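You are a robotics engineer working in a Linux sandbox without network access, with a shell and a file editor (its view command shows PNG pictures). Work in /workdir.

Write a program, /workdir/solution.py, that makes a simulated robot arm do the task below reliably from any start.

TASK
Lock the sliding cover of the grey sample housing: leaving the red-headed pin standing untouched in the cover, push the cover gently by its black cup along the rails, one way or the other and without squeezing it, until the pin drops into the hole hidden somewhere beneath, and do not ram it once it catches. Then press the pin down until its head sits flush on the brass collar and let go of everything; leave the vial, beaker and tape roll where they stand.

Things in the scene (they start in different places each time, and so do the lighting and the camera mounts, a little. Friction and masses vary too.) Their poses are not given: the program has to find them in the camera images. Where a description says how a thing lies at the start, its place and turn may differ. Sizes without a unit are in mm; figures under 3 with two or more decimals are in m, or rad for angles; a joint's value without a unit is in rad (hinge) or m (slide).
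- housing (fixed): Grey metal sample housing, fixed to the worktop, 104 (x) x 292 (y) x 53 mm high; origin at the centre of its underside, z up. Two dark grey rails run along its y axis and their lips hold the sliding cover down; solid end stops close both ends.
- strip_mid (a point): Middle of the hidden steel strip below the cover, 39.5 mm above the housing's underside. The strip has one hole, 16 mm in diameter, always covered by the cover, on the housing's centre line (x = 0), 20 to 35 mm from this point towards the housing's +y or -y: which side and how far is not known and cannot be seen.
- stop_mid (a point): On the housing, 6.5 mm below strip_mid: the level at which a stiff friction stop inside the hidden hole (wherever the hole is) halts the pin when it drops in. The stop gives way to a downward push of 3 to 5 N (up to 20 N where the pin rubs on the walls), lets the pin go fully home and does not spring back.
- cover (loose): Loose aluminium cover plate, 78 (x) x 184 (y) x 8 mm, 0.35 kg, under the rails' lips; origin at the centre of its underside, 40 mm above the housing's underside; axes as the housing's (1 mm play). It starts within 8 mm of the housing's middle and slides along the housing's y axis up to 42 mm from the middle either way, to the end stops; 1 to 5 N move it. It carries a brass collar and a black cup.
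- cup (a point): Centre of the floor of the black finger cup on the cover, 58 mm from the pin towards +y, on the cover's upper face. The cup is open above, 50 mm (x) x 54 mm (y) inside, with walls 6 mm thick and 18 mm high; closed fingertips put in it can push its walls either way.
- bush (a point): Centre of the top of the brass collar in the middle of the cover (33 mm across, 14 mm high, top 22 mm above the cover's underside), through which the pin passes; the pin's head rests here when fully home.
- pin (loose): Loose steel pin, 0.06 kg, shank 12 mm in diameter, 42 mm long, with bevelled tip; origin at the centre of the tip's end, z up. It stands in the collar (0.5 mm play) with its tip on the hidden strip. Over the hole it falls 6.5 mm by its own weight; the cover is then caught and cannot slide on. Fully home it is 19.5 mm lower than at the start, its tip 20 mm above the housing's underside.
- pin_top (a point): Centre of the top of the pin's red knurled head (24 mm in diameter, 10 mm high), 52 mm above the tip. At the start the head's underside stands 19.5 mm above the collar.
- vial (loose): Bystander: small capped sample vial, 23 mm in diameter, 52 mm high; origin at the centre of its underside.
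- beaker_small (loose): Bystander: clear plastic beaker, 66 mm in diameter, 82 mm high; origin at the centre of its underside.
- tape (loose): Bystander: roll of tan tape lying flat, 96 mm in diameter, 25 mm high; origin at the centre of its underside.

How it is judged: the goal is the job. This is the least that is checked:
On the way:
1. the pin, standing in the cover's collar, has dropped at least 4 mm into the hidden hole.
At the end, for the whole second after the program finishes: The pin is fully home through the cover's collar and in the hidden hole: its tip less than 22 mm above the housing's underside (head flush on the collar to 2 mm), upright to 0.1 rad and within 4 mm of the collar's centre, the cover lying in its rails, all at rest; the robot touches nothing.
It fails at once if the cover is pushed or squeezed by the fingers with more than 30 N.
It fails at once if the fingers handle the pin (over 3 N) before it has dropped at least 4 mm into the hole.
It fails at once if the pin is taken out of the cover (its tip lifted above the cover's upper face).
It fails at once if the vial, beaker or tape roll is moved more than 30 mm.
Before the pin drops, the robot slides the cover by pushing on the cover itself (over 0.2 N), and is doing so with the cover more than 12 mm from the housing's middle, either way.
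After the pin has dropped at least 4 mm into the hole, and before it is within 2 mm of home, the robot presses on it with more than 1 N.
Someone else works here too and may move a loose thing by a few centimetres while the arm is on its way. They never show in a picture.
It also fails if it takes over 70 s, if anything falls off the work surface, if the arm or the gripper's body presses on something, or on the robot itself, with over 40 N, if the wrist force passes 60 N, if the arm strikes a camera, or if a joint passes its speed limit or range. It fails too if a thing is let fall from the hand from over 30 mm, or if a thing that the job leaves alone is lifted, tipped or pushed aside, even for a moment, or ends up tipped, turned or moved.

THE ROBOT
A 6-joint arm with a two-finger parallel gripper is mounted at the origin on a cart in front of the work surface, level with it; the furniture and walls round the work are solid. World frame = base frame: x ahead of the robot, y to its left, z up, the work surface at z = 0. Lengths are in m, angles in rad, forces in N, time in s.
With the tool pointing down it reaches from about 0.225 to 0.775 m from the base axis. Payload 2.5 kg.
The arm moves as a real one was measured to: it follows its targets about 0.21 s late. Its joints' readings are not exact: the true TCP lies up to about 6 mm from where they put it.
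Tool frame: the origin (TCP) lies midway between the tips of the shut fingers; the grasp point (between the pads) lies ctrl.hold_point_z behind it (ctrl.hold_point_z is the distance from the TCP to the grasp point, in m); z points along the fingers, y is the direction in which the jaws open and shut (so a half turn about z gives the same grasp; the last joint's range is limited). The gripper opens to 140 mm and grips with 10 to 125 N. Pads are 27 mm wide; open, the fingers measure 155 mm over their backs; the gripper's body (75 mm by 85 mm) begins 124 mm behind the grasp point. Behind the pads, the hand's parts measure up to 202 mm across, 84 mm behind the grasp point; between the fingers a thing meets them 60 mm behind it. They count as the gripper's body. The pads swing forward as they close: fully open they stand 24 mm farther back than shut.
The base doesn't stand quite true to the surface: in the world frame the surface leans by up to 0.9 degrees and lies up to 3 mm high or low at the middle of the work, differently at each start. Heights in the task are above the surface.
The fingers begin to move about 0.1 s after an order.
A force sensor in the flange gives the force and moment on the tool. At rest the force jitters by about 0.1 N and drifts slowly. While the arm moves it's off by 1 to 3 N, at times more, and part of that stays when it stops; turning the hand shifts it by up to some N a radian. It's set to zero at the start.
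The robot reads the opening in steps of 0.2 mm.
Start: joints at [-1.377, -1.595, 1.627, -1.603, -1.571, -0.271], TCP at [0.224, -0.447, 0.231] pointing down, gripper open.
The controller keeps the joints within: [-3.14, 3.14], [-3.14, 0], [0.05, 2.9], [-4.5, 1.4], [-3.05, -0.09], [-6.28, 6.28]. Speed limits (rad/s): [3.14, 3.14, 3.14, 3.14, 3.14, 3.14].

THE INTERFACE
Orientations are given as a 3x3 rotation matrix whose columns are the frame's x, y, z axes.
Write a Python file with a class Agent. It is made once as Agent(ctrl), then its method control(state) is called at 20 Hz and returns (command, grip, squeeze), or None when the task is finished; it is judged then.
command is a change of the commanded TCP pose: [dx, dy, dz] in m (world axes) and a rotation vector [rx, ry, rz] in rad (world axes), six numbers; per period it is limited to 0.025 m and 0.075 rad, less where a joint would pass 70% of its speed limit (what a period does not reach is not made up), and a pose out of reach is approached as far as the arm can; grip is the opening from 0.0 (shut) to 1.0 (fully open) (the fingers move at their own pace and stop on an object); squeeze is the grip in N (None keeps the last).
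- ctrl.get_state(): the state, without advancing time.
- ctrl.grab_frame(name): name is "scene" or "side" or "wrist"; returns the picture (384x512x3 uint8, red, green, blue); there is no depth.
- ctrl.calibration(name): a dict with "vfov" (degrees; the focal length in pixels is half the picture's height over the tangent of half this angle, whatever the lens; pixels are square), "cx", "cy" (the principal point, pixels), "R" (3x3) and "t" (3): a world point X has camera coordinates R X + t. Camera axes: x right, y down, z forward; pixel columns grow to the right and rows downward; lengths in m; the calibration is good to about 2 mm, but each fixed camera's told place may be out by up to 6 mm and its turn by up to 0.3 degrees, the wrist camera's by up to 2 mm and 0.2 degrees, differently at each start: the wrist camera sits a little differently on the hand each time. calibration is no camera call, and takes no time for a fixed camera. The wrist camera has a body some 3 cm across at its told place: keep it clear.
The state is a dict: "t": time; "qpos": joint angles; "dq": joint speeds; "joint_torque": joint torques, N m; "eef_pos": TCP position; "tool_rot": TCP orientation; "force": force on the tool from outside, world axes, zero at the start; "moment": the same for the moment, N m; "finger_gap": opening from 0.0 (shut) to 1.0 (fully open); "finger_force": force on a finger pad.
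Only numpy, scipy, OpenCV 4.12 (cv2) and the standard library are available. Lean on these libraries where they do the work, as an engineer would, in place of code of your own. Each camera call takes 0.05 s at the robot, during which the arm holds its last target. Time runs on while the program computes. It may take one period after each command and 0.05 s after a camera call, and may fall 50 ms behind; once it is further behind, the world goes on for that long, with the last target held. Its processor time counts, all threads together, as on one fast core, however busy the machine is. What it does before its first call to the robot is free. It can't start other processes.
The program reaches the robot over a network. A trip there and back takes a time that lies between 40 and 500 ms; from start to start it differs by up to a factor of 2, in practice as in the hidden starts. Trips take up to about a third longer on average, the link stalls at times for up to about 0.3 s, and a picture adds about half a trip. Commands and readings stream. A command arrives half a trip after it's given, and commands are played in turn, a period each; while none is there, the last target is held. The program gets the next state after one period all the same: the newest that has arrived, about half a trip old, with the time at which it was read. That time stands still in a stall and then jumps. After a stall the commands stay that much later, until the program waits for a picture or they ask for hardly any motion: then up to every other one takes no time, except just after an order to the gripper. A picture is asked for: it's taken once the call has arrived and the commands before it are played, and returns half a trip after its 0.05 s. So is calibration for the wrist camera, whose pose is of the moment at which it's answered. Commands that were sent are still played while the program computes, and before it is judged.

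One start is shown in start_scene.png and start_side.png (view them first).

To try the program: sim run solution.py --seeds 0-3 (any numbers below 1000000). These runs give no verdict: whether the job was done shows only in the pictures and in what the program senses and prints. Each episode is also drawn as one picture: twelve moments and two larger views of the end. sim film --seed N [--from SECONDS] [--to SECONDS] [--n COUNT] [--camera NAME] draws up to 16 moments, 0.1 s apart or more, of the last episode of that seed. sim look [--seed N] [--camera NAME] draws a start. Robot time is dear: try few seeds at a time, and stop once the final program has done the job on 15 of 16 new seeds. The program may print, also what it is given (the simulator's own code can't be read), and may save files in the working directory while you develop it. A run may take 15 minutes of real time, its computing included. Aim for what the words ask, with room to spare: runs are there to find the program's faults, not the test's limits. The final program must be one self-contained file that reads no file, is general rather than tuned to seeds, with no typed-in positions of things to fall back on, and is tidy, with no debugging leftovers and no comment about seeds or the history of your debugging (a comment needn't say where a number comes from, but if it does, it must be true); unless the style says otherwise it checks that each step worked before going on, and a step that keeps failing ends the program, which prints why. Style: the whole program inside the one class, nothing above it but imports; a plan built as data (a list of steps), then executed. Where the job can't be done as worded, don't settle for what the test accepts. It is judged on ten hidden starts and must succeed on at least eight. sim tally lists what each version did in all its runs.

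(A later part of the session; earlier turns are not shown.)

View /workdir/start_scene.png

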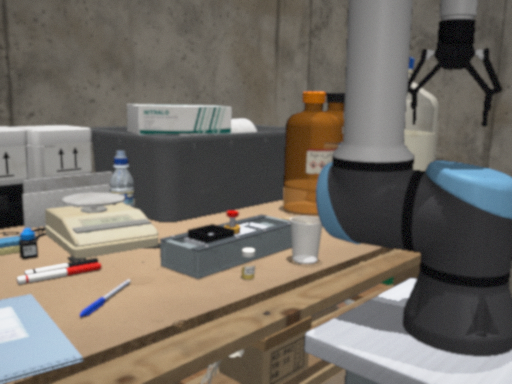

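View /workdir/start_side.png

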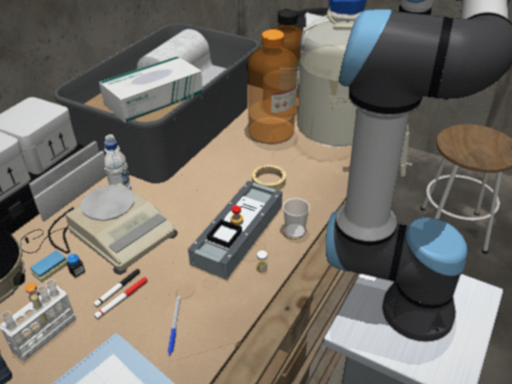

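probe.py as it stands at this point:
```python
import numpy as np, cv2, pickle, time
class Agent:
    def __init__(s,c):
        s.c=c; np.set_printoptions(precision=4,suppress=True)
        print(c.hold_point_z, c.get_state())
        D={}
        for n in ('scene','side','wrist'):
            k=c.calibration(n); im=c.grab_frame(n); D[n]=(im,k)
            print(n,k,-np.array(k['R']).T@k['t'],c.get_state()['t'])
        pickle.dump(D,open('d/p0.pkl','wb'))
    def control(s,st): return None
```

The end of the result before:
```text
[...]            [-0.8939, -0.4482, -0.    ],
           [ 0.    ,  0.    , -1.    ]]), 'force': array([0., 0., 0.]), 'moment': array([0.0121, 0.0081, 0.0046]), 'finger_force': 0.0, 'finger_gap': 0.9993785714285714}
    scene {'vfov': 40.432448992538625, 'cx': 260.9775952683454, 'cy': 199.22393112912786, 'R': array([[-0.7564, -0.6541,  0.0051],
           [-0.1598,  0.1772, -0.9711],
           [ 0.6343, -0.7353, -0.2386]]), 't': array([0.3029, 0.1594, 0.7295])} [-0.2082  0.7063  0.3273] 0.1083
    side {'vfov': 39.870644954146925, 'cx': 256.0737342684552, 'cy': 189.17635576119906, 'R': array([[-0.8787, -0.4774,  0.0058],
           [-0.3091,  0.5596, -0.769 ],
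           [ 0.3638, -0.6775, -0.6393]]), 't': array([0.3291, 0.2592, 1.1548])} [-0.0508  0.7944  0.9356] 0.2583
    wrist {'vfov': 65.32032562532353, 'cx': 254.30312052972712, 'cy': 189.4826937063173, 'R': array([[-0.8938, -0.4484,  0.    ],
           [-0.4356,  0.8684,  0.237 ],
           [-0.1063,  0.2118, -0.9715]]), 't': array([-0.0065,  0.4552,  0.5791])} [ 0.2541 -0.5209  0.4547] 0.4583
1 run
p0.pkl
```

```bash
cd /workdir; cat > probe.py <<'E'
import numpy as np, cv2, pickle, time
from scipy.spatial.transform import Rotation as Ro
class Agent:
    def __init__(s,c):
        s.c=c; np.set_printoptions(precision=4,suppress=True); s.g=s.run(); s.D={}
    def snap(s,n,tag):
        im=s.c.grab_frame(n); k=s.c.calibration(n); st=s.c.get_state(); s.D[tag]=(im,k,st)
        if n=='wrist':
            R=st['tool_rot']; print(tag,st['t'],st['eef_pos'],s.p,R.T@(-k['R'].T@k['t']-st['eef_pos']),Ro.from_matrix(k['R']@R).as_rotvec(),st['force'])
        return im,k
    def move(s,p,yaw,T):
        R=Ro.from_matrix(np.array([[np.cos(yaw),np.sin(yaw),0],[np.sin(yaw),-np.cos(yaw),0],[0,0,-1]]))
        d=np.r_[np.array(p)-s.p,(R*s.R.inv()).as_rotvec()]; u=np.linspace(0,1,int(T*20)+1); u=u*u*(3-2*u)
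        for x in np.diff(u): yield d*x
        s.p=np.array(p); s.R=R
        for i in range(14): yield np.zeros(6)
    def run(s):
        s.p=s.st['eef_pos'].copy(); s.R=Ro.from_matrix(s.st['tool_rot'])
        s.snap('scene','scene'); im,k=s.snap('side','side')
        f=im.astype(float); m=((f[...,0]>2.2*f[...,1])&(f[...,0]>2.2*f[...,2])&(f[...,0]>90)&(f[...,1]<f[...,2]+20)).astype(np.uint8)
        n,l,stt,c=cv2.connectedComponentsWithStats(m); i=1+np.argmin(np.linalg.norm(c[1:]-[225,200],axis=1))
        F=192/np.tan(np.radians(k['vfov']/2)); o=-k['R'].T@k['t']; r=k['R'].T@[(c[i,0]-k['cx'])/F,(c[i,1]-k['cy'])/F,1]
        P=o+r*(0.088-o[2])/r[2]; print('pin',P); P[2]=0
        yield from s.move([0.33,-0.22,0.27],-0.6,1.5)
        for j,(d,y) in enumerate([((-0.02,0,0.20),0),((-0.03,0,0.13),0),((-0.03,0.058,0.13),0),((-0.03,-0.058,0.13),0),((0,0.058,0.11),0),((0,0.04,0.13),-1.57)]):
            yield from s.move(P+d,y,1.6 if j in(0,5) else 0.8)
            s.snap('wrist',f'w{j}')
            if j==4: s.snap('scene','scene2'); s.snap('side','side2')
        pickle.dump(s.D,open(f'd/p_{P[0]*1000:.0f}_{P[1]*1000:.0f}.pkl','wb'))
    def control(s,st):
        s.st=st; c=next(s.g,None)
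        return None if c is None else (c,0.0,20)
E
sim run probe.py --seeds 1-2; ls d pics
```

```text
seed 1: ran (16.02 s)
  peaks (forces smoothed over 0.04 s; joint_speed as a share of its limit): {'wrist_N': 0.87, 'joint_speed': 0.44}
  printed:
    pin [0.5161 0.0396 0.088 ]
    w0 5.0167 [0.4961 0.0396 0.2   ] [0.4961 0.0396 0.2   ] [ 0.0795  0.0064 -0.2235] [ 0.1878  0.1878 -1.5624] [1.1198 3.3176 0.0615]
    w1 6.725 [0.4861 0.0396 0.13  ] [0.4861 0.0396 0.13  ] [ 0.0795  0.0064 -0.2235] [ 0.1878  0.1878 -1.5624] [1.3616 3.552  0.6438]
    w2 8.45 [0.4861 0.0976 0.13  ] [0.4861 0.0976 0.13  ] [ 0.0795  0.0064 -0.2235] [ 0.1879  0.1878 -1.5624] [1.7047 3.2993 0.0418]
    w3 10.175 [ 0.4861 -0.0184  0.13  ] [ 0.4861 -0.0184  0.13  ] [ 0.0795  0.0064 -0.2235] [ 0.1879  0.1878 -1.5624] [1.2027 4.091  0.1948]
    w4 11.8833 [0.5161 0.0975 0.11  ] [0.5161 0.0976 0.11  ] [ 0.0795  0.0064 -0.2235] [ 0.1878  0.1878 -1.5624] [ 1.475   3.2326 -0.099 ]
    w5 14.6917 [0.5161 0.0796 0.13  ] [0.5161 0.0796 0.13  ] [ 0.0795  0.0064 -0.2235] [ 0.1878  0.1878 -1.5624] [-1.4718 -0.459  -0.5586]
seed 2: ran (15.84 s)
  peaks (forces smoothed over 0.04 s; joint_speed as a share of its limit): {'wrist_N': 0.91, 'joint_speed': 0.44}
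  printed:
    pin [0.4999 0.0032 0.088 ]
    w0 5.0917 [0.4799 0.0032 0.2   ] [0.4799 0.0032 0.2   ] [ 0.0795  0.0064 -0.2235] [ 0.1878  0.1878 -1.5625] [-0.0599  1.1489  0.436 ]
    w1 6.775 [0.4699 0.0032 0.13  ] [0.4699 0.0032 0.13  ] [ 0.0795  0.0064 -0.2236] [ 0.1879  0.1878 -1.5624] [-0.1109  1.1769  0.1801]
    w2 8.4417 [0.4699 0.0612 0.13  ] [0.4699 0.0612 0.13  ] [ 0.0795  0.0064 -0.2236] [ 0.1878  0.1878 -1.5624] [0.0385 0.5633 0.11  ]
    w3 10.1333 [ 0.4699 -0.0548  0.13  ] [ 0.4699 -0.0548  0.13  ] [ 0.0795  0.0064 -0.2235] [ 0.1879  0.1879 -1.5624] [-0.12    1.6033  0.0243]
    w4 11.8 [0.4999 0.0611 0.11  ] [0.4999 0.0612 0.11  ] [ 0.0795  0.0064 -0.2236] [ 0.1878  0.1878 -1.5624] [-0.5507  1.108   0.0116]
    w5 14.525 [0.4999 0.0432 0.13  ] [0.4999 0.0432 0.13  ] [ 0.0795  0.0064 -0.2235] [ 0.1879  0.1878 -1.5624] [-0.3336  0.08   -0.5662]
seed 1 drawn, picture: /workdir/pics/film_3_1.png
seed 2 drawn, picture: /workdir/pics/film_3_2.png
2 run
d:
p0.pkl
p_500_3.pkl
p_516_40.pkl

pics:
film_3_1.png
film_3_2.png
look_1.png
look_2.png
look_3.png
look_4.png
look_5.png
look_6.png
look_7.png
look_8.png
```

```bash
cd /workdir; python3 -c "
import cv2,numpy as np,pickle
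A=pickle.load(open('d/p_516_40.pkl','rb'));B=pickle.load(open('d/p_500_3.pkl','rb'))
I=[A[k][0] for k in 'w0 w1 w2 w3 w4 w5 scene2 side2'.split()]+[B[k][0] for k in 'w0 w1 w4 w5'.split()]
cv2.imwrite('m.png',np.vstack([np.hstack(I[k:k+3]) for k in (0,3,6,9)])[...,::-1])
cv2.imwrite('m2.png',cv2.resize(A['w1'][0],None,fx=3,fy=3,interpolation=cv2.INTER_CUBIC)[...,::-1])"
```

View /workdir/m.png

View /workdir/m2.png

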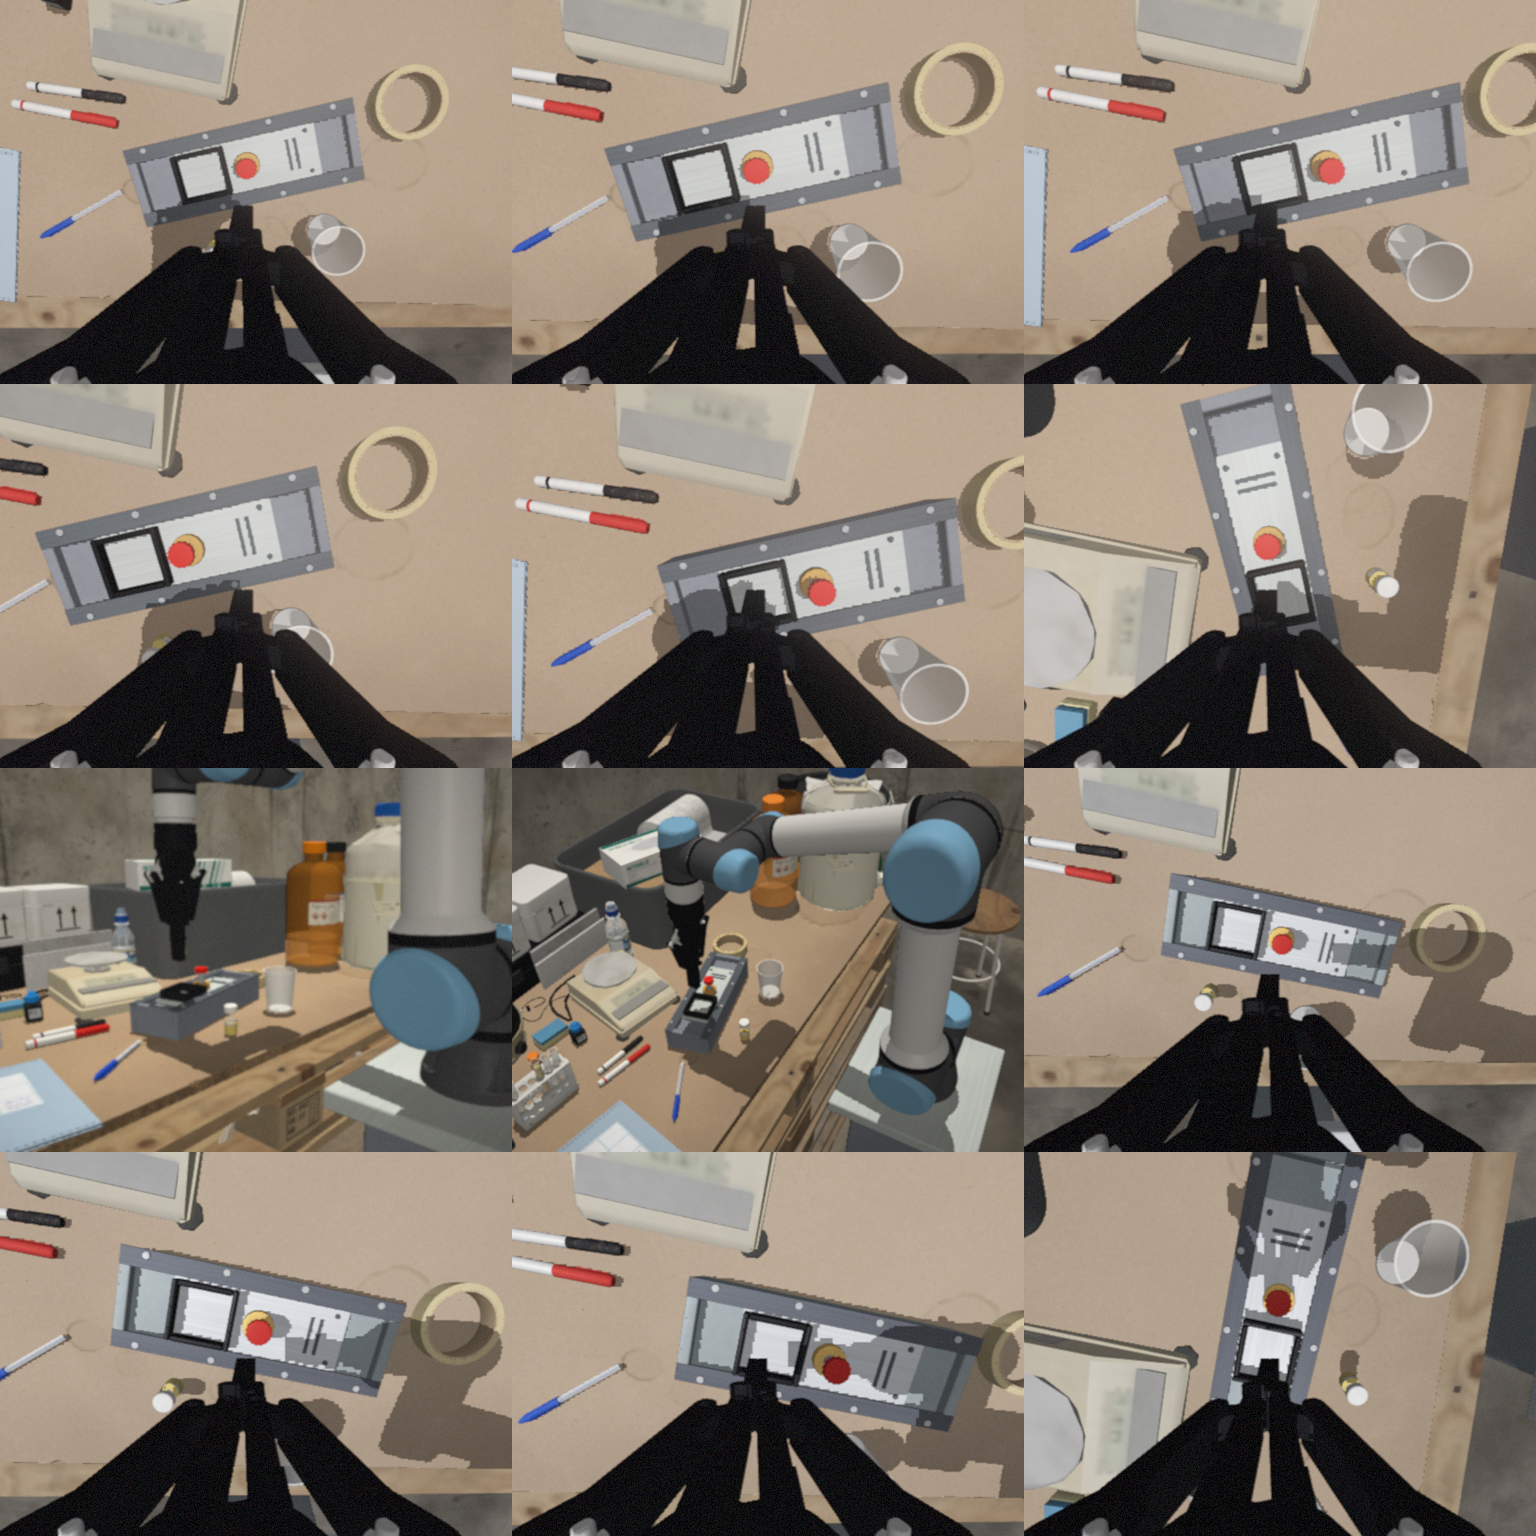

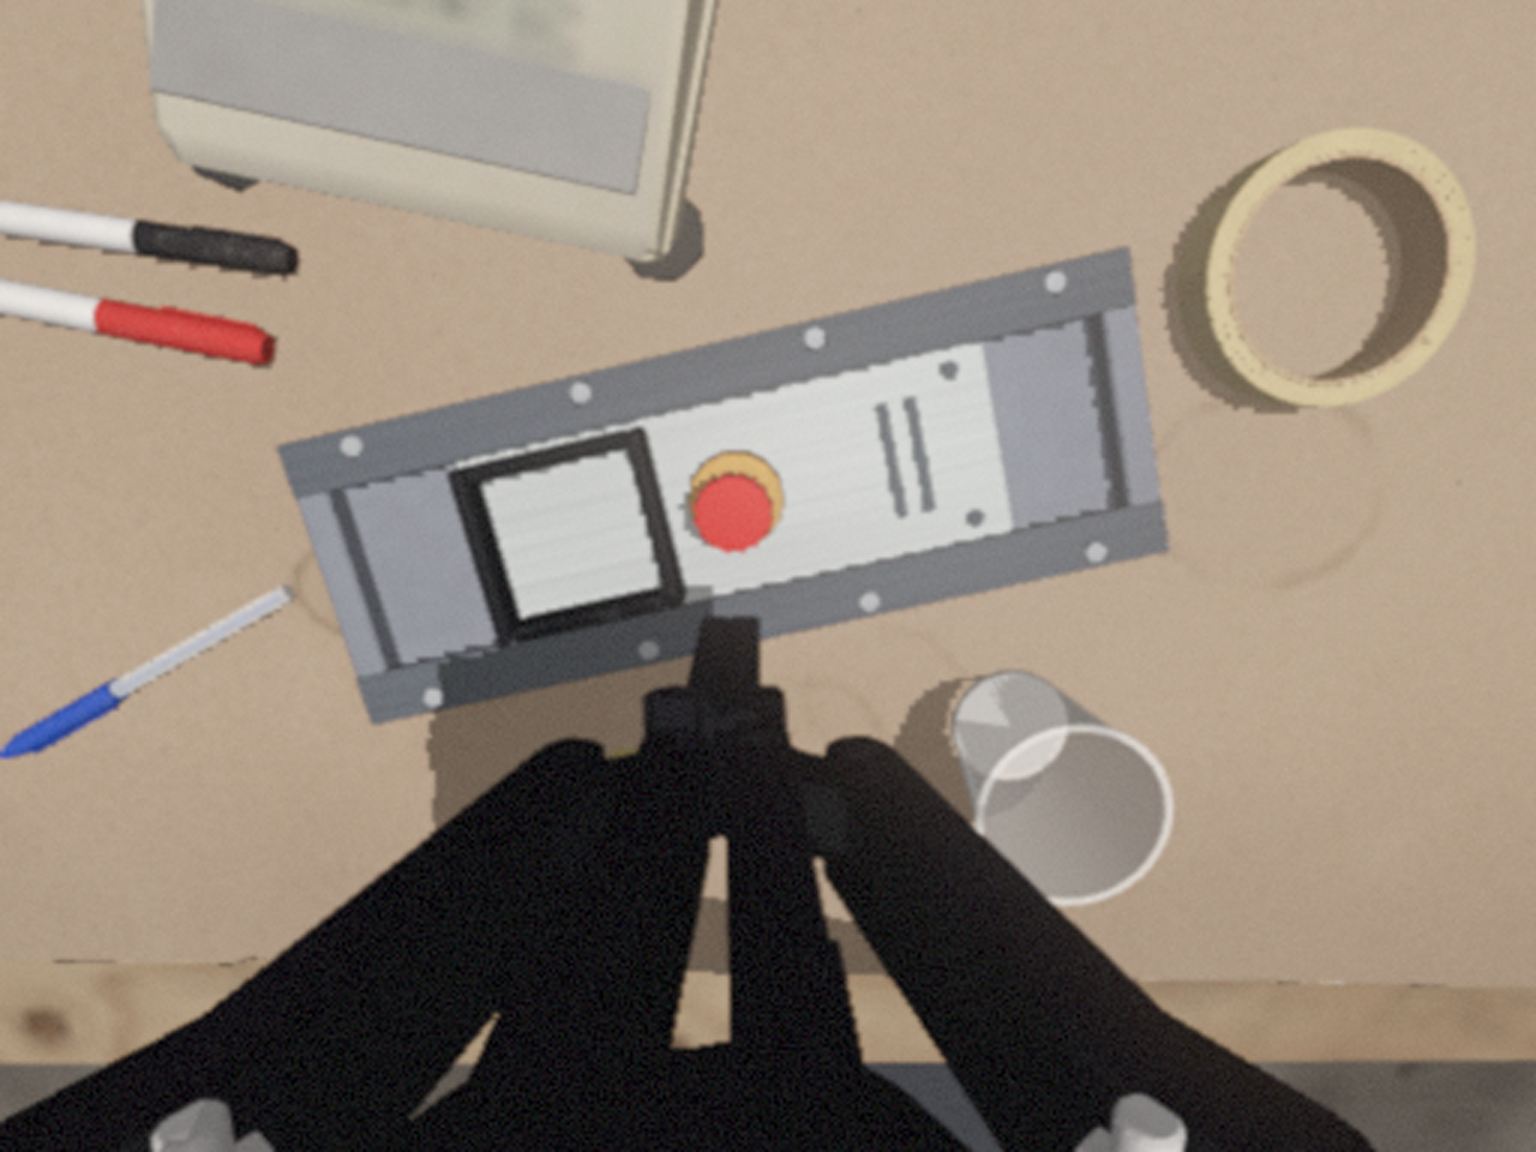

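```bash
cd /workdir; cat > off.py <<'E'
import cv2,numpy as np,pickle,glob
from scipy.optimize import least_squares
from scipy import ndimage as ni
np.set_printoptions(precision=1,suppress=True)
def rays(k,uv):
    F=192/np.tan(np.radians(k['vfov']/2)); uv=np.atleast_2d(uv)
    return -k['R'].T@k['t'], np.c_[(uv-[k['cx'],k['cy']])/F,np.ones(len(uv))]@k['R']
def plane(k,uv,z):
    o,r=rays(k,uv); return o+r*((z-o[2])/r[:,2:])
def red(im):
    f=im.astype(np.float32); r,g,b=f.transpose(2,0,1)
    return (r-g-1.5*np.abs(g-b))/(r+15)
out=[]
for fn in sorted(glob.glob('d/p_*.pkl')):
    D=pickle.load(open(fn,'rb')); RS=[]
    for t in D:
        im,k,st=D[t]; f=cv2.GaussianBlur(im.astype(np.float32),(0,0),0.7)
        grey=(f[...,2]-f[...,0])/(f[...,2]+f[...,0]+1)
        rd=red(im)
        if t in('w1','w4'): out.append(np.clip(128+grey*600,0,255))
        if t in('w4','scene2','side','scene'): out.append(np.clip(rd*320,0,255))
        n,l,s,c=cv2.connectedComponentsWithStats((rd>0.35).astype(np.uint8))
        if t[0]!='w': print(t,[(s[i].tolist(),c[i]) for i in range(1,n) if s[i,4]>5]); continue
        i=1+np.argmin(np.linalg.norm(c[1:]-[256,180],axis=1)); RS.append(rays(k,c[i]))
        print(t,plane(k,c[i],0.087)*1e3,s[i,4])
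        m=((grey>-0.06)&(f.max(2)>40)).astype(np.uint8)
    for sel in ([0,1,2,3,4],[2,3],[1,4],[0,1,2,3,4,5]):
        A=0;b=0
        for o,r in [RS[j] for j in sel]:
            r=r[0]/np.linalg.norm(r);P=np.eye(3)-np.outer(r,r);A=A+P;b=b+P@o
        print(sel,np.linalg.solve(A,b)*1e3)
cv2.imwrite('m.png',np.vstack([np.hstack(out[k:k+3]) for k in (0,3,6,9)]))
D=pickle.load(open('d/p_516_40.pkl','rb'))
cv2.imwrite('m2.png',cv2.resize(D['scene2'][0][160:280,120:280,::-1],None,fx=7,fy=7,interpolation=cv2.INTER_NEAREST))
E
python3 off.py
```

View /workdir/m.png

View /workdir/m2.png

```text
scene [([199, 197, 12, 8, 82], array([204.9, 200.3])), ([50, 257, 35, 15, 304], array([ 66.9, 263.4]))]
side [([221, 203, 10, 9, 68], array([226. , 206.9])), ([126, 280, 24, 18, 137], array([137.4, 288.2]))]
w0 [[493.1  -7.2  87. ]] 300
w1 [[493.2  -7.1  87. ]] 486
w2 [[483.9  42.2  87. ]] 1
w3 [[444.9 -57.1  87. ]] 1
w4 [[461.8  73.8  87. ]] 1
scene2 [([199, 198, 12, 7, 63], array([204.8, 201. ])), ([50, 257, 35, 15, 303], array([ 67. , 263.4])), ([8, 275, 2, 6, 6], array([  8.7, 277.5]))]
side2 [([222, 204, 9, 8, 59], array([226.3, 207.3])), ([126, 280, 23, 18, 137], array([137.4, 288.2]))]
w5 [[493.9  -6.6  87. ]] 484
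[0, 1, 2, 3, 4] [527.8   8.3 259.1]
[2, 3] [450.4  -8.4  41.5]
[1, 4] [547.8  27.1 292.4]
[0, 1, 2, 3, 4, 5] [502.4   4.3 179.9]
scene [([194, 198, 14, 8, 91], array([200.5, 201.1])), ([75, 255, 34, 15, 294], array([ 91.3, 261.3]))]
side [([191, 208, 10, 9, 66], array([195.9, 211.5])), ([116, 276, 22, 19, 138], array([126.7, 284.8]))]
w0 [[518.1  43.   87. ]] 314
w1 [[518.1  42.7  87. ]] 499
w2 [[518.1  43.6  87. ]] 499
w3 [[437.4 -21.6  87. ]] 1
w4 [[518.8  43.6  87. ]] 555
scene2 [([194, 198, 14, 8, 92], array([200.5, 201.2])), ([75, 254, 34, 16, 297], array([ 91.4, 261.2]))]
side2 [([191, 208, 10, 9, 66], array([195.9, 211.7])), ([116, 276, 22, 19, 141], array([126.7, 284.8]))]
w5 [[519.9  40.2  87. ]] 502
[0, 1, 2, 3, 4] [526.4  34.9 176. ]
[2, 3] [505.4  16.5 165.7]
[1, 4] [517.4  42.8  82.8]
[0, 1, 2, 3, 4, 5] [521.2  33.2 159.1]
[ WARN:0@0.494] global loadsave.cpp:1063 imwrite_ Unsupported depth image for selected encoder is fallbacked to CV_8U.
```

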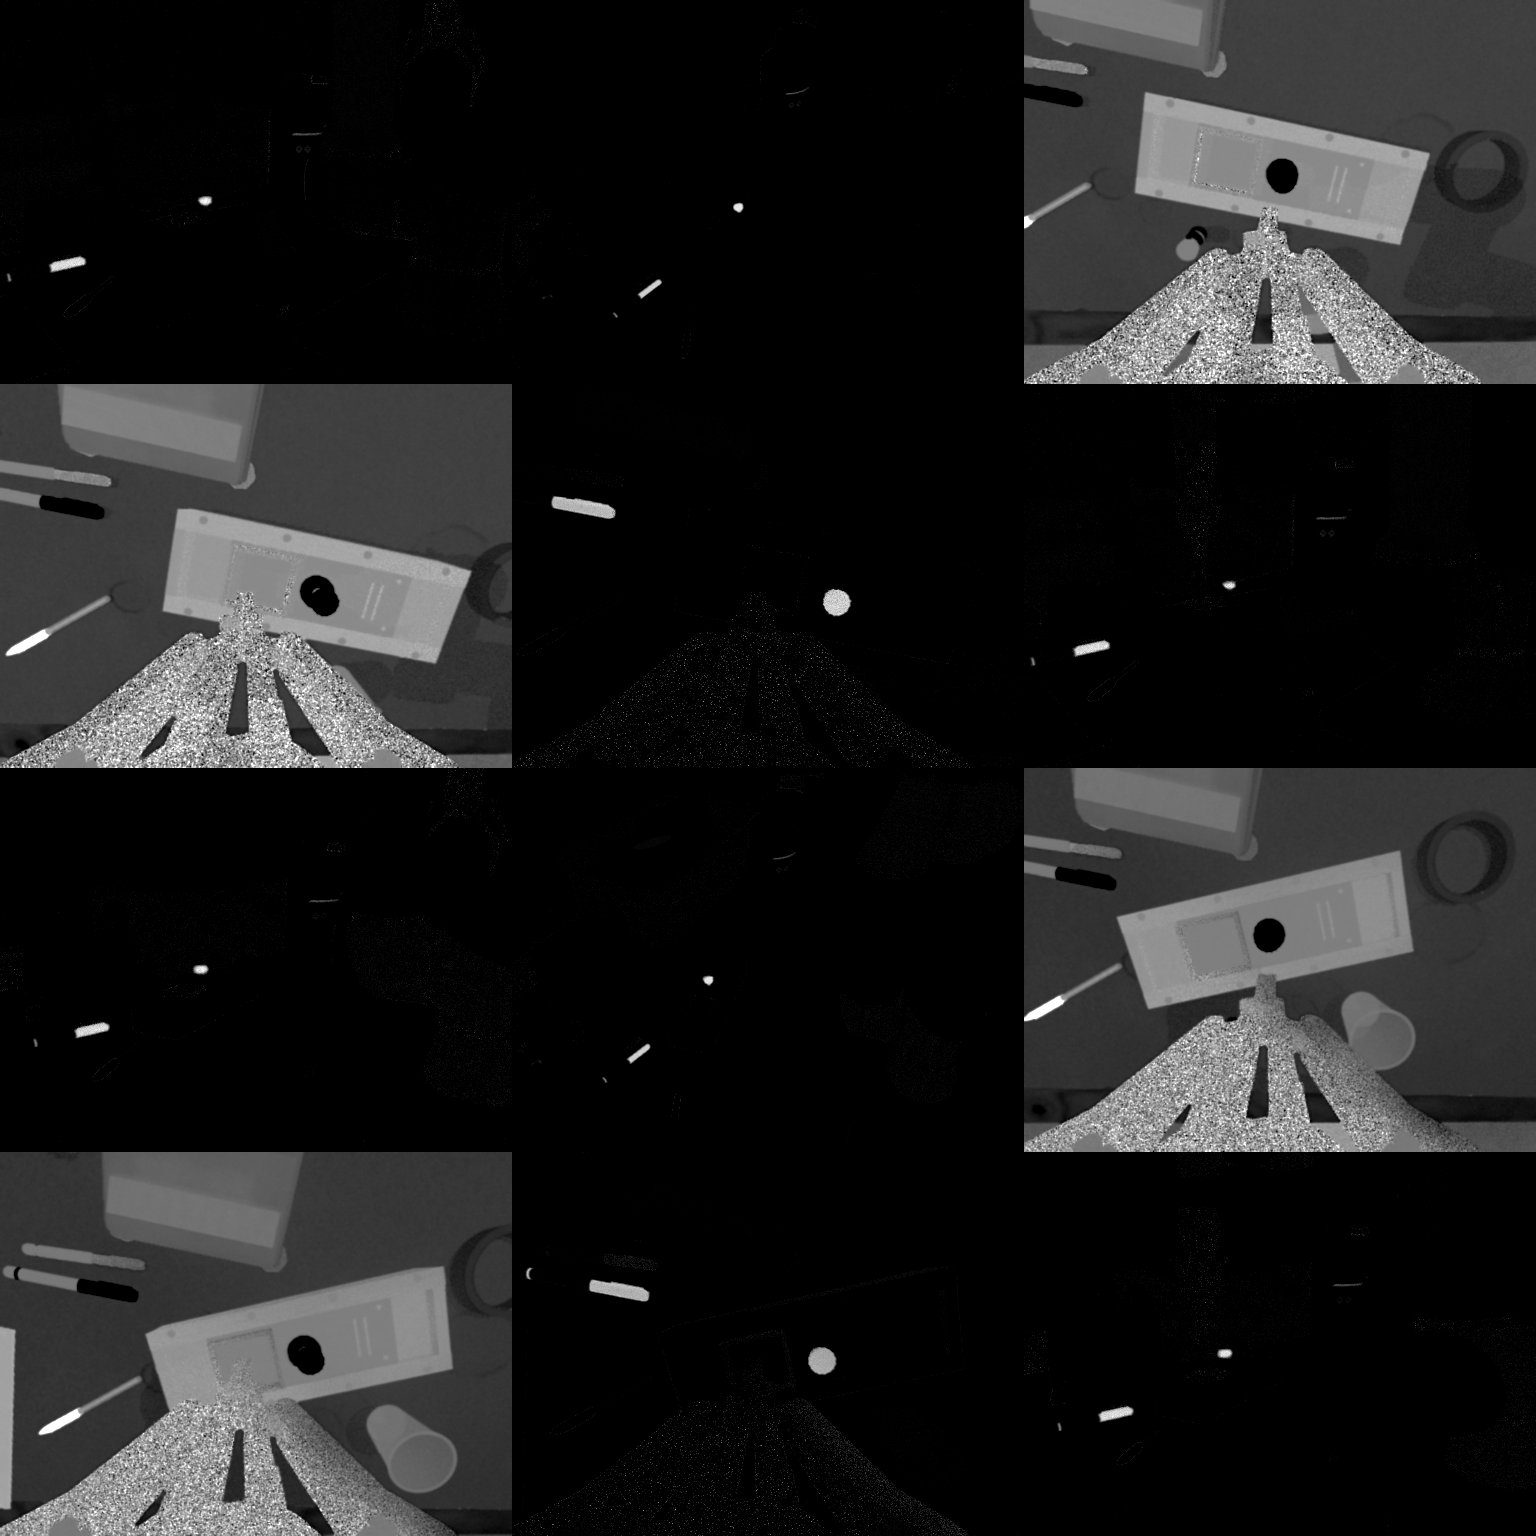

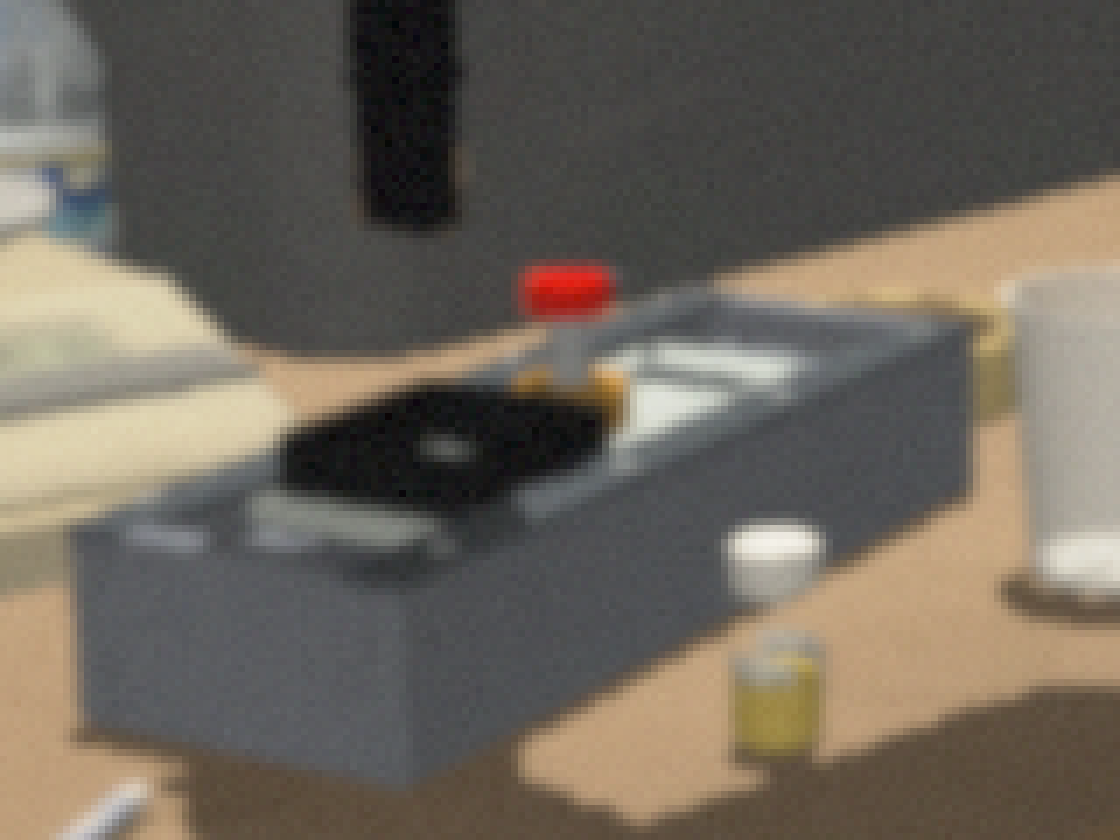

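```bash
cd /workdir; cat > solution.py <<'E'
import cv2
import numpy as np
from scipy.ndimage import gaussian_filter1d, map_coordinates
from scipy.optimize import least_squares
from scipy.spatial.transform import Rotation


class Agent:
    """Slides the housing's cover until the pin drops, then presses the pin home.

    The shut fingertips nudge the cup along in steps shorter than the pin's play
    in the hole, and the cameras measure the pin's height after each one, so the
    drop is seen before the cover catches.

    Each step of the plan is a generator that yields one command per period and
    raises Agent.Failure if its check does not pass. Units: m, rad, N, s.
    """

    class Failure(Exception):
        """A step did not do what it should."""

    UP = np.array([0.0, 0.0, 1.0])
    PERIOD = 0.05
    DEADLINE = 65.0
    SQUEEZE = 30.0

    # The parts; heights are above the housing's underside.
    HOUSING_HALF = np.array([0.052, 0.146])
    HOUSING_TOP = 0.053
    CUP_FROM_PIN = 0.058
    CUP_HALF = np.array([0.025, 0.027])
    CUP_WALL = 0.006
    CUP_FLOOR = 0.048
    CUP_RIM = 0.066
    HEAD_CENTRE = 0.0865
    HEAD_HEIGHT = 0.010
    HEAD_DIAMETER = 0.024
    FREE_DROP = 0.0065
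    FULL_DROP = 0.0195
    TIPS_HALF_THICKNESS = 0.0075

    # Where the fingertips go; heights as above.
    TRANSIT_HEIGHT = 0.25
    SURVEY_HEIGHT = 0.14
    SURVEY_STANDOFF = 0.06
    CLEAR_HEIGHT = 0.11
    PUSH_HEIGHT = 0.056

    # The search; distances are of the pin from the housing's middle.
    SEARCH_FROM = 0.015
    SEARCH_TO = 0.0355
    NUDGE = 0.002
    DROP_SEEN = 0.0045

    # Force limits.
    BUMP_FORCE = 7.0
    SLIDE_FORCE = 10.0
    TOUCH_FORCE = 2.0
    SEAT_FORCE = 10.0
    PRESS_FORCE = 24.0

    def __init__(self, ctrl):
        self.ctrl = ctrl
        self.state = ctrl.get_state()
        self.target = None          # commanded TCP position
        self.attitude = None        # commanded TCP orientation
        self.force_zero = np.zeros(3)
        self.origin = None          # housing frame in the world
        self.axes = None
        self.head = None            # centre of the pin's head in the world
        self.track_x = 0.0          # housing x along which the head travels
        self.scene_bias = None      # pixel error of the scene camera at the pin
        plan = [
            # what, how, tries
            ("spot the pin", self.spot_pin, 3),
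            ("move over the housing", self.approach, 2),
            ("measure the housing", self.survey, 3),
            ("put the fingertips in the cup", self.enter_cup, 3),
            ("slide the cover until the pin drops", self.find_hole, 2),
            ("leave the cup", self.leave_cup, 2),
            ("press the pin home", self.press_pin, 3),
            ("withdraw", self.withdraw, 2),
        ]
        self.commands = self.execute(plan)

    def control(self, state):
        self.state = state
        command = next(self.commands, None)
        return None if command is None else (command, 0.0, self.SQUEEZE)

    def execute(self, plan):
        self.adopt_measured_pose()
        for name, step, tries in plan:
            if not (yield from self.attempt(name, step, tries)):
                print(f"Stopping: could not {name}.")
                if self.origin is not None:
                    yield from self.rise(self.SURVEY_HEIGHT)
                return
        print("Done: the cover is locked and the pin is home.")

    def attempt(self, name, step, tries):
        for _ in range(tries):
            try:
                for command in step():
                    yield command
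                    if self.state["t"] > self.DEADLINE:
                        print(f"{name}: out of time")
                        return False
                return True
            except self.Failure as reason:
                print(f"{name}: {reason}")
        return False

    # ------------------------------------------------------------------ steps

    def spot_pin(self):
        """Find the red, head-sized thing on which both fixed cameras agree."""
        found = []
        for name in ("side", "scene"):
            image, camera = self.photograph(name)
            found.append((camera, self.head_candidates(image, camera, self.HEAD_CENTRE)))
        (side, side_pixels), (scene, scene_pixels) = found
        points = [self.onto_level(side, pixel, self.HEAD_CENTRE) for pixel in side_pixels]
        pairs = [(np.linalg.norm(self.project(scene, point) - pixel), point)
                 for point in points for pixel in scene_pixels]
        miss, self.head = min(pairs, key=lambda pair: pair[0], default=(np.inf, None))
        yield np.zeros(6)
        self.require(miss < 25, "the fixed cameras do not both show the red head")

    def approach(self):
        """Swing round the base, then reach out to put the wrist camera over the pin."""
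        bearing = np.arctan2(self.head[1], self.head[0])
        goal = self.head - self.SURVEY_STANDOFF * self.turn(bearing)[:, 0]
        goal[2] = self.SURVEY_HEIGHT
        via = np.append((self.target[:2] + 2 * goal[:2]) / 3, self.TRANSIT_HEIGHT)
        via[:2] *= 0.85
        yield from self.move(goal, 0.25, yaw=bearing, via=via)
        self.adopt_measured_pose()
        self.require(np.linalg.norm(self.target - goal) < 0.005, "the arm did not get there")
        self.require(self.state["finger_gap"] < 0.03, "the fingers did not shut")

    def survey(self):
        """Measure the housing's frame, and tie the scene camera to the standing pin."""
        image, camera = self.photograph("wrist")
        pixel = self.find_head(image, camera, self.project(camera, self.head), 70)
        self.require(pixel is not None, "the wrist camera does not show the pin")
        origin, yaw = self.fit_housing(image, camera, self.onto_level(camera, pixel, self.HEAD_CENTRE))
        self.head = self.onto_level(camera, pixel, origin[2] + self.HEAD_CENTRE)

        (dark, yaw), (light, _) = sorted(
            (self.rim_brightness(image, camera, way), way) for way in (yaw, yaw + np.pi))
        self.require(dark < 0.7 * light, "cannot tell on which side the cup is")
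        self.origin, self.axes = origin, self.turn(yaw)
        self.track_x = self.to_housing(self.head)[0]
        self.require(abs(self.track_x) < 0.004, "the pin is off the housing's centre line")

        image, camera = self.photograph("scene")
        expected = self.project(camera, self.head)
        pixel = self.find_head(image, camera, expected, 20)
        self.require(pixel is not None, "the scene camera does not show the pin")
        self.scene_bias = pixel - expected

    def enter_cup(self):
        """Hover over the cup, check that it is still there, and lower the fingertips."""
        across = self.axes[:, 0] * np.sign(self.axes[:, 0] @ self.origin)
        slide = self.to_housing(self.head)[1]
        yield from self.move(self.to_world(0, slide + self.CUP_FROM_PIN, self.CLEAR_HEIGHT),
                             0.10, yaw=np.arctan2(across[1], across[0]))
        now, _ = self.measure_pin()
        self.require(abs(now - slide) < 0.004, "the cover has been moved")
        yield from self.tare()
        if not (yield from self.move(self.to_world(0, now + self.CUP_FROM_PIN, self.PUSH_HEIGHT),
                                     0.035, limit=self.BUMP_FORCE)):
            yield from self.rise(self.CLEAR_HEIGHT)
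            self.measure_pin()
            raise self.Failure("the fingertips met something on the way down")

    def find_hole(self):
        """Search the nearer side of the middle first, then the other."""
        slide, drop = self.measure_pin()
        if drop > self.DROP_SEEN:
            return
        yield from self.move(self.to_world(0, slide + self.CUP_FROM_PIN, self.PUSH_HEIGHT), 0.03)
        yield from self.tare()
        first = 1 if slide >= 0 else -1
        for way in (first, -first):
            if (yield from self.search_side(way)):
                return
        raise self.Failure("the pin did not drop on either side")

    def search_side(self, way):
        """Nudge the cover over one stretch where the hole may be; True if the pin drops."""
        reach = self.CUP_FROM_PIN + way * (self.CUP_HALF[1] - self.TIPS_HALF_THICKNESS)
        start = max(self.SEARCH_FROM, way * self.to_housing(self.head)[1] - self.NUDGE)
        goal, speed = self.to_world(0, way * start + reach, self.PUSH_HEIGHT), 0.02
        while way * (self.to_housing(goal)[1] - reach) < self.SEARCH_TO + 0.008:
            free = yield from self.move(goal, speed, limit=self.SLIDE_FORCE)
            slide, drop = self.measure_pin()
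            if drop > self.DROP_SEEN and self.measure_pin()[1] > self.DROP_SEEN:
                return True
            if not free:
                yield from self.move(self.target - way * 0.005 * self.axes[:, 1], 0.02)
                return self.measure_pin()[1] > self.DROP_SEEN
            if way * slide > self.SEARCH_TO:
                return False
            goal, speed = self.target + way * self.NUDGE * self.axes[:, 1], 0.008
        raise self.Failure("the cover does not follow the fingertips")

    def leave_cup(self):
        """Back away from the cup's wall before lifting, so that the cover stays put."""
        slide = self.to_housing(self.head)[1]
        yield from self.move(self.to_world(0, slide + self.CUP_FROM_PIN, self.PUSH_HEIGHT), 0.04)
        yield from self.rise(self.CLEAR_HEIGHT)
        _, drop = self.measure_pin()
        self.require(drop > 0.004, f"the pin is only {drop * 1000:.1f} mm down")

    def press_pin(self):
        """Feel for the head, push it through the friction stop and seat it on the collar."""
        top = self.head + self.UP * self.HEAD_HEIGHT / 2
        stroke = self.FULL_DROP - self.FREE_DROP
        yield from self.move(np.append(top[:2], self.target[2]), 0.08)
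        yield from self.move(top + 0.007 * self.UP, 0.04)
        yield from self.tare()
        yield from self.move(top - 0.007 * self.UP, 0.005, limit=self.TOUCH_FORCE, steady=True)
        yield from self.move(top - (stroke + 0.006) * self.UP, 0.002, limit=self.SEAT_FORCE, steady=True)
        yield from self.rise(self.CLEAR_HEIGHT)
        slide = self.to_housing(self.head)[1]
        yield from self.move(self.to_world(0, slide + self.CUP_FROM_PIN, self.CLEAR_HEIGHT), 0.08)
        _, drop = self.measure_pin()
        self.require(drop > self.FULL_DROP - 0.004, f"the pin is only {drop * 1000:.1f} mm down")

    def withdraw(self):
        yield from self.rise(self.SURVEY_HEIGHT)
        self.require(self.to_housing(self.state["eef_pos"])[2] > self.CLEAR_HEIGHT,
                     "the hand is not clear of the housing")

    def require(self, condition, reason):
        if not condition:
            raise self.Failure(reason)

    # ----------------------------------------------------------------- motion

    def move(self, goal, speed, yaw=None, via=None, limit=np.inf, steady=False):
        """Go to goal at a mean speed; False if a force over limit cut the move short.

        The path bends towards via. The pace eases in and out unless steady.
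        """
        start = self.target
        via = (start + goal) / 2 if via is None else via
        twist = np.zeros(3)
        if yaw is not None:
            twist = (Rotation.from_euler("xz", [np.pi, yaw]) * self.attitude.inv()).as_rotvec()
        duration = max(np.linalg.norm(goal - start) / speed, np.linalg.norm(twist) / 0.7, self.PERIOD)
        shares = np.linspace(0, 1, round(duration / self.PERIOD) + 1)
        if not steady:
            shares = shares ** 2 * (3 - 2 * shares)
        for s, gain in zip(shares[1:], np.diff(shares)):
            if self.load() > limit:
                return False
            point = (1 - s) ** 2 * start + 2 * s * (1 - s) * via + s ** 2 * goal
            command = np.concatenate([point - self.target, gain * twist])
            self.target = point
            self.attitude = Rotation.from_rotvec(gain * twist) * self.attitude
            yield command
        give_up = self.state["t"] + 1.2
        while self.state["t"] < give_up and self.load() <= limit and not self.arrived():
            yield np.zeros(6)
        return self.load() <= limit

    def arrived(self):
        return (np.linalg.norm(self.state["eef_pos"] - self.target) < 0.0003
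                and np.abs(self.state["dq"]).max() < 0.02)

    def rise(self, height):
        yield from self.move(np.append(self.target[:2], self.origin[2] + height), 0.07)

    def adopt_measured_pose(self):
        self.target = np.array(self.state["eef_pos"])
        self.attitude = Rotation.from_matrix(self.state["tool_rot"])

    def tare(self):
        readings = []
        for _ in range(4):
            yield np.zeros(6)
            readings.append(self.state["force"])
        self.force_zero = np.mean(readings, axis=0)

    def load(self):
        return np.linalg.norm(self.state["force"] - self.force_zero)

    # ----------------------------------------------------------------- vision

    def photograph(self, name):
        return self.ctrl.grab_frame(name).astype(np.float32), self.ctrl.calibration(name)

    def head_candidates(self, image, camera, level):
        """Centres (pixels) of the red blobs that could be the head at a given height."""
        red, green, blue = cv2.split(cv2.GaussianBlur(image, (0, 0), 0.6))
        redness = (red - green - 1.5 * np.abs(green - blue)) / (red + 15)
        count, labels, stats, centres = cv2.connectedComponentsWithStats((redness > 0.2).astype(np.uint8))
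        pixels = []
        for label in 1 + np.flatnonzero(stats[1:count, cv2.CC_STAT_AREA] >= 15):
            left, top, width, height, _ = stats[label]
            depth = (camera["R"] @ self.onto_level(camera, centres[label], level) + camera["t"])[2]
            if 0.5 < max(width, height) * depth / self.focal(camera) / self.HEAD_DIAMETER < 1.6:
                box = np.s_[top:top + height, left:left + width]
                m = cv2.moments(np.minimum(redness[box] - 0.2, 0.25) * (labels[box] == label))
                pixels.append(np.array([left + m["m10"] / m["m00"], top + m["m01"] / m["m00"]]))
        return pixels

    def find_head(self, image, camera, expected, radius):
        """The head's pixel within radius of the expected one, or None."""
        near = [pixel for pixel in self.head_candidates(image, camera, self.head[2])
                if np.linalg.norm(pixel - expected) < radius]
        return min(near, key=lambda pixel: np.linalg.norm(pixel - expected), default=None)

    def measure_pin(self):
        """Update self.head; return the pin's place along the rails and how far it has sunk.

        The wrist camera gives a line of sight. The height along it comes from the
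        head's row in the low scene camera and from the rails, which fix its x.
        """
        image, wrist = self.photograph("wrist")
        pixel = self.find_head(image, wrist, self.project(wrist, self.head), 120)
        self.require(pixel is not None, "the wrist camera has lost the pin")
        guess = self.onto_level(wrist, pixel, self.head[2])
        image, scene = self.photograph("scene")
        level_view = self.find_head(image, scene, self.project(scene, guess) + self.scene_bias, 20)

        def misfit(height):
            point = self.onto_level(wrist, pixel, height[0])
            errors = [(self.to_housing(point)[0] - self.track_x) / 0.0008]
            if level_view is not None:
                errors.append((self.project(scene, point) + self.scene_bias - level_view)[1] / 0.3)
            return errors

        self.head = self.onto_level(wrist, pixel, least_squares(misfit, [guess[2]], x_scale=0.001).x[0])
        _, slide, height = self.to_housing(self.head)
        return slide, self.HEAD_CENTRE - height

    def fit_housing(self, image, camera, head):
        """Fit the outline of the grey top against the tan bench; return origin and yaw."""
        warmth = cv2.GaussianBlur(image[..., 0] - image[..., 2], (0, 0), 0.7)
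        tint = warmth / (cv2.GaussianBlur(image[..., 0] + image[..., 2], (0, 0), 0.7) + 20)
        bench = (tint > 0.5 * np.median(tint[:len(tint) // 2])).astype(np.float32)
        origin = head - self.HEAD_CENTRE * self.UP

        along = np.linspace(-0.1, 0.1, 21)
        inner, outer = (np.array([(side * (self.HOUSING_HALF[0] + gap), y, self.HOUSING_TOP)
                                  for side in (-1, 1) for y in along]) for gap in (-0.004, 0.004))

        def contrast(yaw):
            outside, inside = (self.sample(bench, camera, origin + strip @ self.turn(yaw).T).mean()
                               for strip in (outer, inner))
            return outside - inside

        yaw = max(np.radians(np.arange(-90, 90)), key=contrast)

        # Walk outwards over each of the four edges to where the bench begins.
        pixels, normals, extents = [], [], []
        for axis, stations, span in ((0, np.linspace(-0.13, 0.13, 40), 0.012),
                                     (1, np.outer([-1, 1], np.linspace(0.038, 0.047, 8)).ravel(), 0.05)):
            for side in (-1, 1):
                normal, tangent = side * np.eye(3)[axis], np.eye(3)[1 - axis]
                walk = np.outer(self.HOUSING_HALF[axis] + np.arange(-span, span, 0.0002), normal)
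                for station in stations:
                    line = origin + (walk + station * tangent + self.HOUSING_TOP * self.UP) @ self.turn(yaw).T
                    first = np.argmax(self.sample(bench, camera, line) > 0.5)
                    if first < 10:
                        continue
                    slope = gaussian_filter1d(self.sample(warmth, camera, line), 4, order=1)
                    pixels.append(self.project(camera, line[first - 10 + np.argmax(slope[first - 10:first + 11])]))
                    normals.append(normal)
                    extents.append(self.HOUSING_HALF[axis])
        self.require(len(pixels) > 40, "too little of the housing's outline shows")
        pixels, normals = np.array(pixels), np.array(normals)

        def misfit(pose):
            points = (self.onto_level(camera, pixels, pose[2] + self.HOUSING_TOP) - pose[:3]) @ self.turn(pose[3])
            return 1000 * ((points * normals).sum(axis=1) - extents)

        pose = np.append(origin, yaw)
        for loss in ("soft_l1", "cauchy"):
            pose = least_squares(misfit, pose, loss=loss, f_scale=0.5, x_scale=0.01).x
        good = np.abs(misfit(pose)) < 1.0
        self.require(good.mean() > 0.6 and len(np.unique(normals[good], axis=0)) == 4 and abs(pose[2]) < 0.015,
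                     "the outline does not match the housing")
        return pose[:3], pose[3]

    def rim_brightness(self, image, camera, yaw):
        """Mean brightness where the cup's end walls would be for a housing at this yaw."""
        rim = np.array([(x, self.CUP_FROM_PIN + side * (self.CUP_HALF[1] + self.CUP_WALL / 2),
                         self.CUP_RIM - self.HEAD_CENTRE)
                        for side in (-1, 1) for x in np.linspace(-1, 1, 15) * self.CUP_HALF[0]])
        return self.sample(image[..., 1], camera, self.head + rim @ self.turn(yaw).T).mean()

    # --------------------------------------------------------------- geometry

    def to_world(self, x, y, z):
        return self.origin + self.axes @ [x, y, z]

    def to_housing(self, point):
        return (point - self.origin) @ self.axes

    @staticmethod
    def turn(yaw):
        return Rotation.from_euler("z", yaw).as_matrix()

    @staticmethod
    def focal(camera):
        return 384 / 2 / np.tan(np.radians(camera["vfov"]) / 2)

    def project(self, camera, points):
        seen = points @ camera["R"].T + camera["t"]
        return self.focal(camera) * seen[..., :2] / seen[..., 2:] + [camera["cx"], camera["cy"]]

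    def onto_level(self, camera, pixels, height):
        """Where the pixels' lines of sight meet the horizontal plane at a world height."""
        flat = (pixels - [camera["cx"], camera["cy"]]) / self.focal(camera)
        rays = flat @ camera["R"][:2] + camera["R"][2]
        eye = -camera["t"] @ camera["R"]
        return eye + rays * (height - eye[2]) / rays[..., 2:]

    def sample(self, channel, camera, points):
        return map_coordinates(channel, self.project(camera, points).T[::-1], order=1, mode="nearest")
E
cat > off2.py <<'E'
import pickle,glob,numpy as np,time
from solution import Agent
np.set_printoptions(precision=1,suppress=True)
class C:
    def get_state(s): return {}
for fn in sorted(glob.glob('d/p_*.pkl')):
    D=pickle.load(open(fn,'rb')); a=Agent(C())
    for t in D:
        im,k,_=D[t]; im=im.astype(np.float32)
        c=a.head_candidates(im,k,0.0865); print(t,c,[a.onto_level(k,p,.0865)*1e3 for p in c],end=' ')
        if t[0]=='w':
            t0=time.time()
            try: o,y=a.fit_housing(im,k,a.onto_level(k,c[0],.0865)); print(o*1e3,round(np.degrees(y),2),(a.onto_level(k,c[0],o[2]+.0865)-o)@a.turn(y)*1e3,round(time.time()-t0,2),end='')
            except a.Failure as e: print(e,end='')
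        print()
E
python3 off2.py
```

```text
scene [array([204.8, 200.2])] [array([480. ,   8.9,  86.5])] 
side [array([225.9, 206.9])] [array([501.3,   1.3,  86.5])] 
w0 [array([257.8, 176.1])] [array([493. ,  -7.2,  86.5])] [493.2  -5.2  -5.1] -11.86 [-0.7 -2.2 86.5] 0.04
w1 [array([258.6, 180.2])] [array([493. ,  -7.1,  86.5])] [492.5  -4.7  -5.7] -11.8 [-0.2 -2.6 86.5] 0.04
w2 [array([321.6, 180.6])] [array([492.6,  -6.6,  86.5])] [492.2  -5.3  -5.9] -11.82 [-0.3 -2.7 86.5] 0.04
w3 [array([195. , 179.9])] [array([493.3,  -7.2,  86.5])] [493.7  -4.8  -3.8] -11.65 [-0.9 -1.8 86.5] 0.04
w4 [array([324.2, 217.9])] [array([493.7,  -6. ,  86.5])] the outline does not match the housing
scene2 [array([205. , 200.7])] [array([476.7,  11.6,  86.5])] 
side2 [array([226.3, 207.2])] [array([500. ,   1.8,  86.5])] 
w5 [array([253.9, 150.9])] [array([493.9,  -6.6,  86.5])] the outline does not match the housing
scene [array([200.4, 200.9])] [array([508.9,  51.8,  86.5])] 
side [array([195.9, 211.6])] [array([518. ,  37.6,  86.5])] 
w0 [array([245.6, 168.5])] [array([518. ,  43.1,  86.5])] [515.6  45.8  -7.1] 12.86 [ 0.6 -2.7 86.5] 0.04
w1 [array([243.7, 170.7])] [array([518. ,  42.8,  86.5])] [515.5  45.7  -6.7] 12.84 [ 0.6 -2.9 86.5] 0.04
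w2 [array([307.1, 170.8])] [array([517.9,  43.4,  86.5])] [515.5  45.4  -6.7] 12.84 [ 0.5 -3.3 86.5] 0.04
w3 [array([ 19.1, 111.4]), array([180.4, 170.5])] [array([569.8, 178.1,  86.5]), array([518.2,  42. ,  86.5])] too little of the housing's outline shows
w4 [array([309.6, 208.4])] [array([518.6,  43.5,  86.5])] [519.4  53.8   5.4] 12.88 [-1.3 -9.2 86.5] 0.03
scene2 [array([200.4, 201. ])] [array([508.7,  51.9,  86.5])] 
side2 [array([195.9, 211.7])] [array([517.9,  37.7,  86.5])] 
w5 [array([242.9, 162.6])] [array([520. ,  40.3,  86.5])] [518.7  43.9  -7.5] 12.77 [ 0.9 -2.7 86.5] 0.03
```

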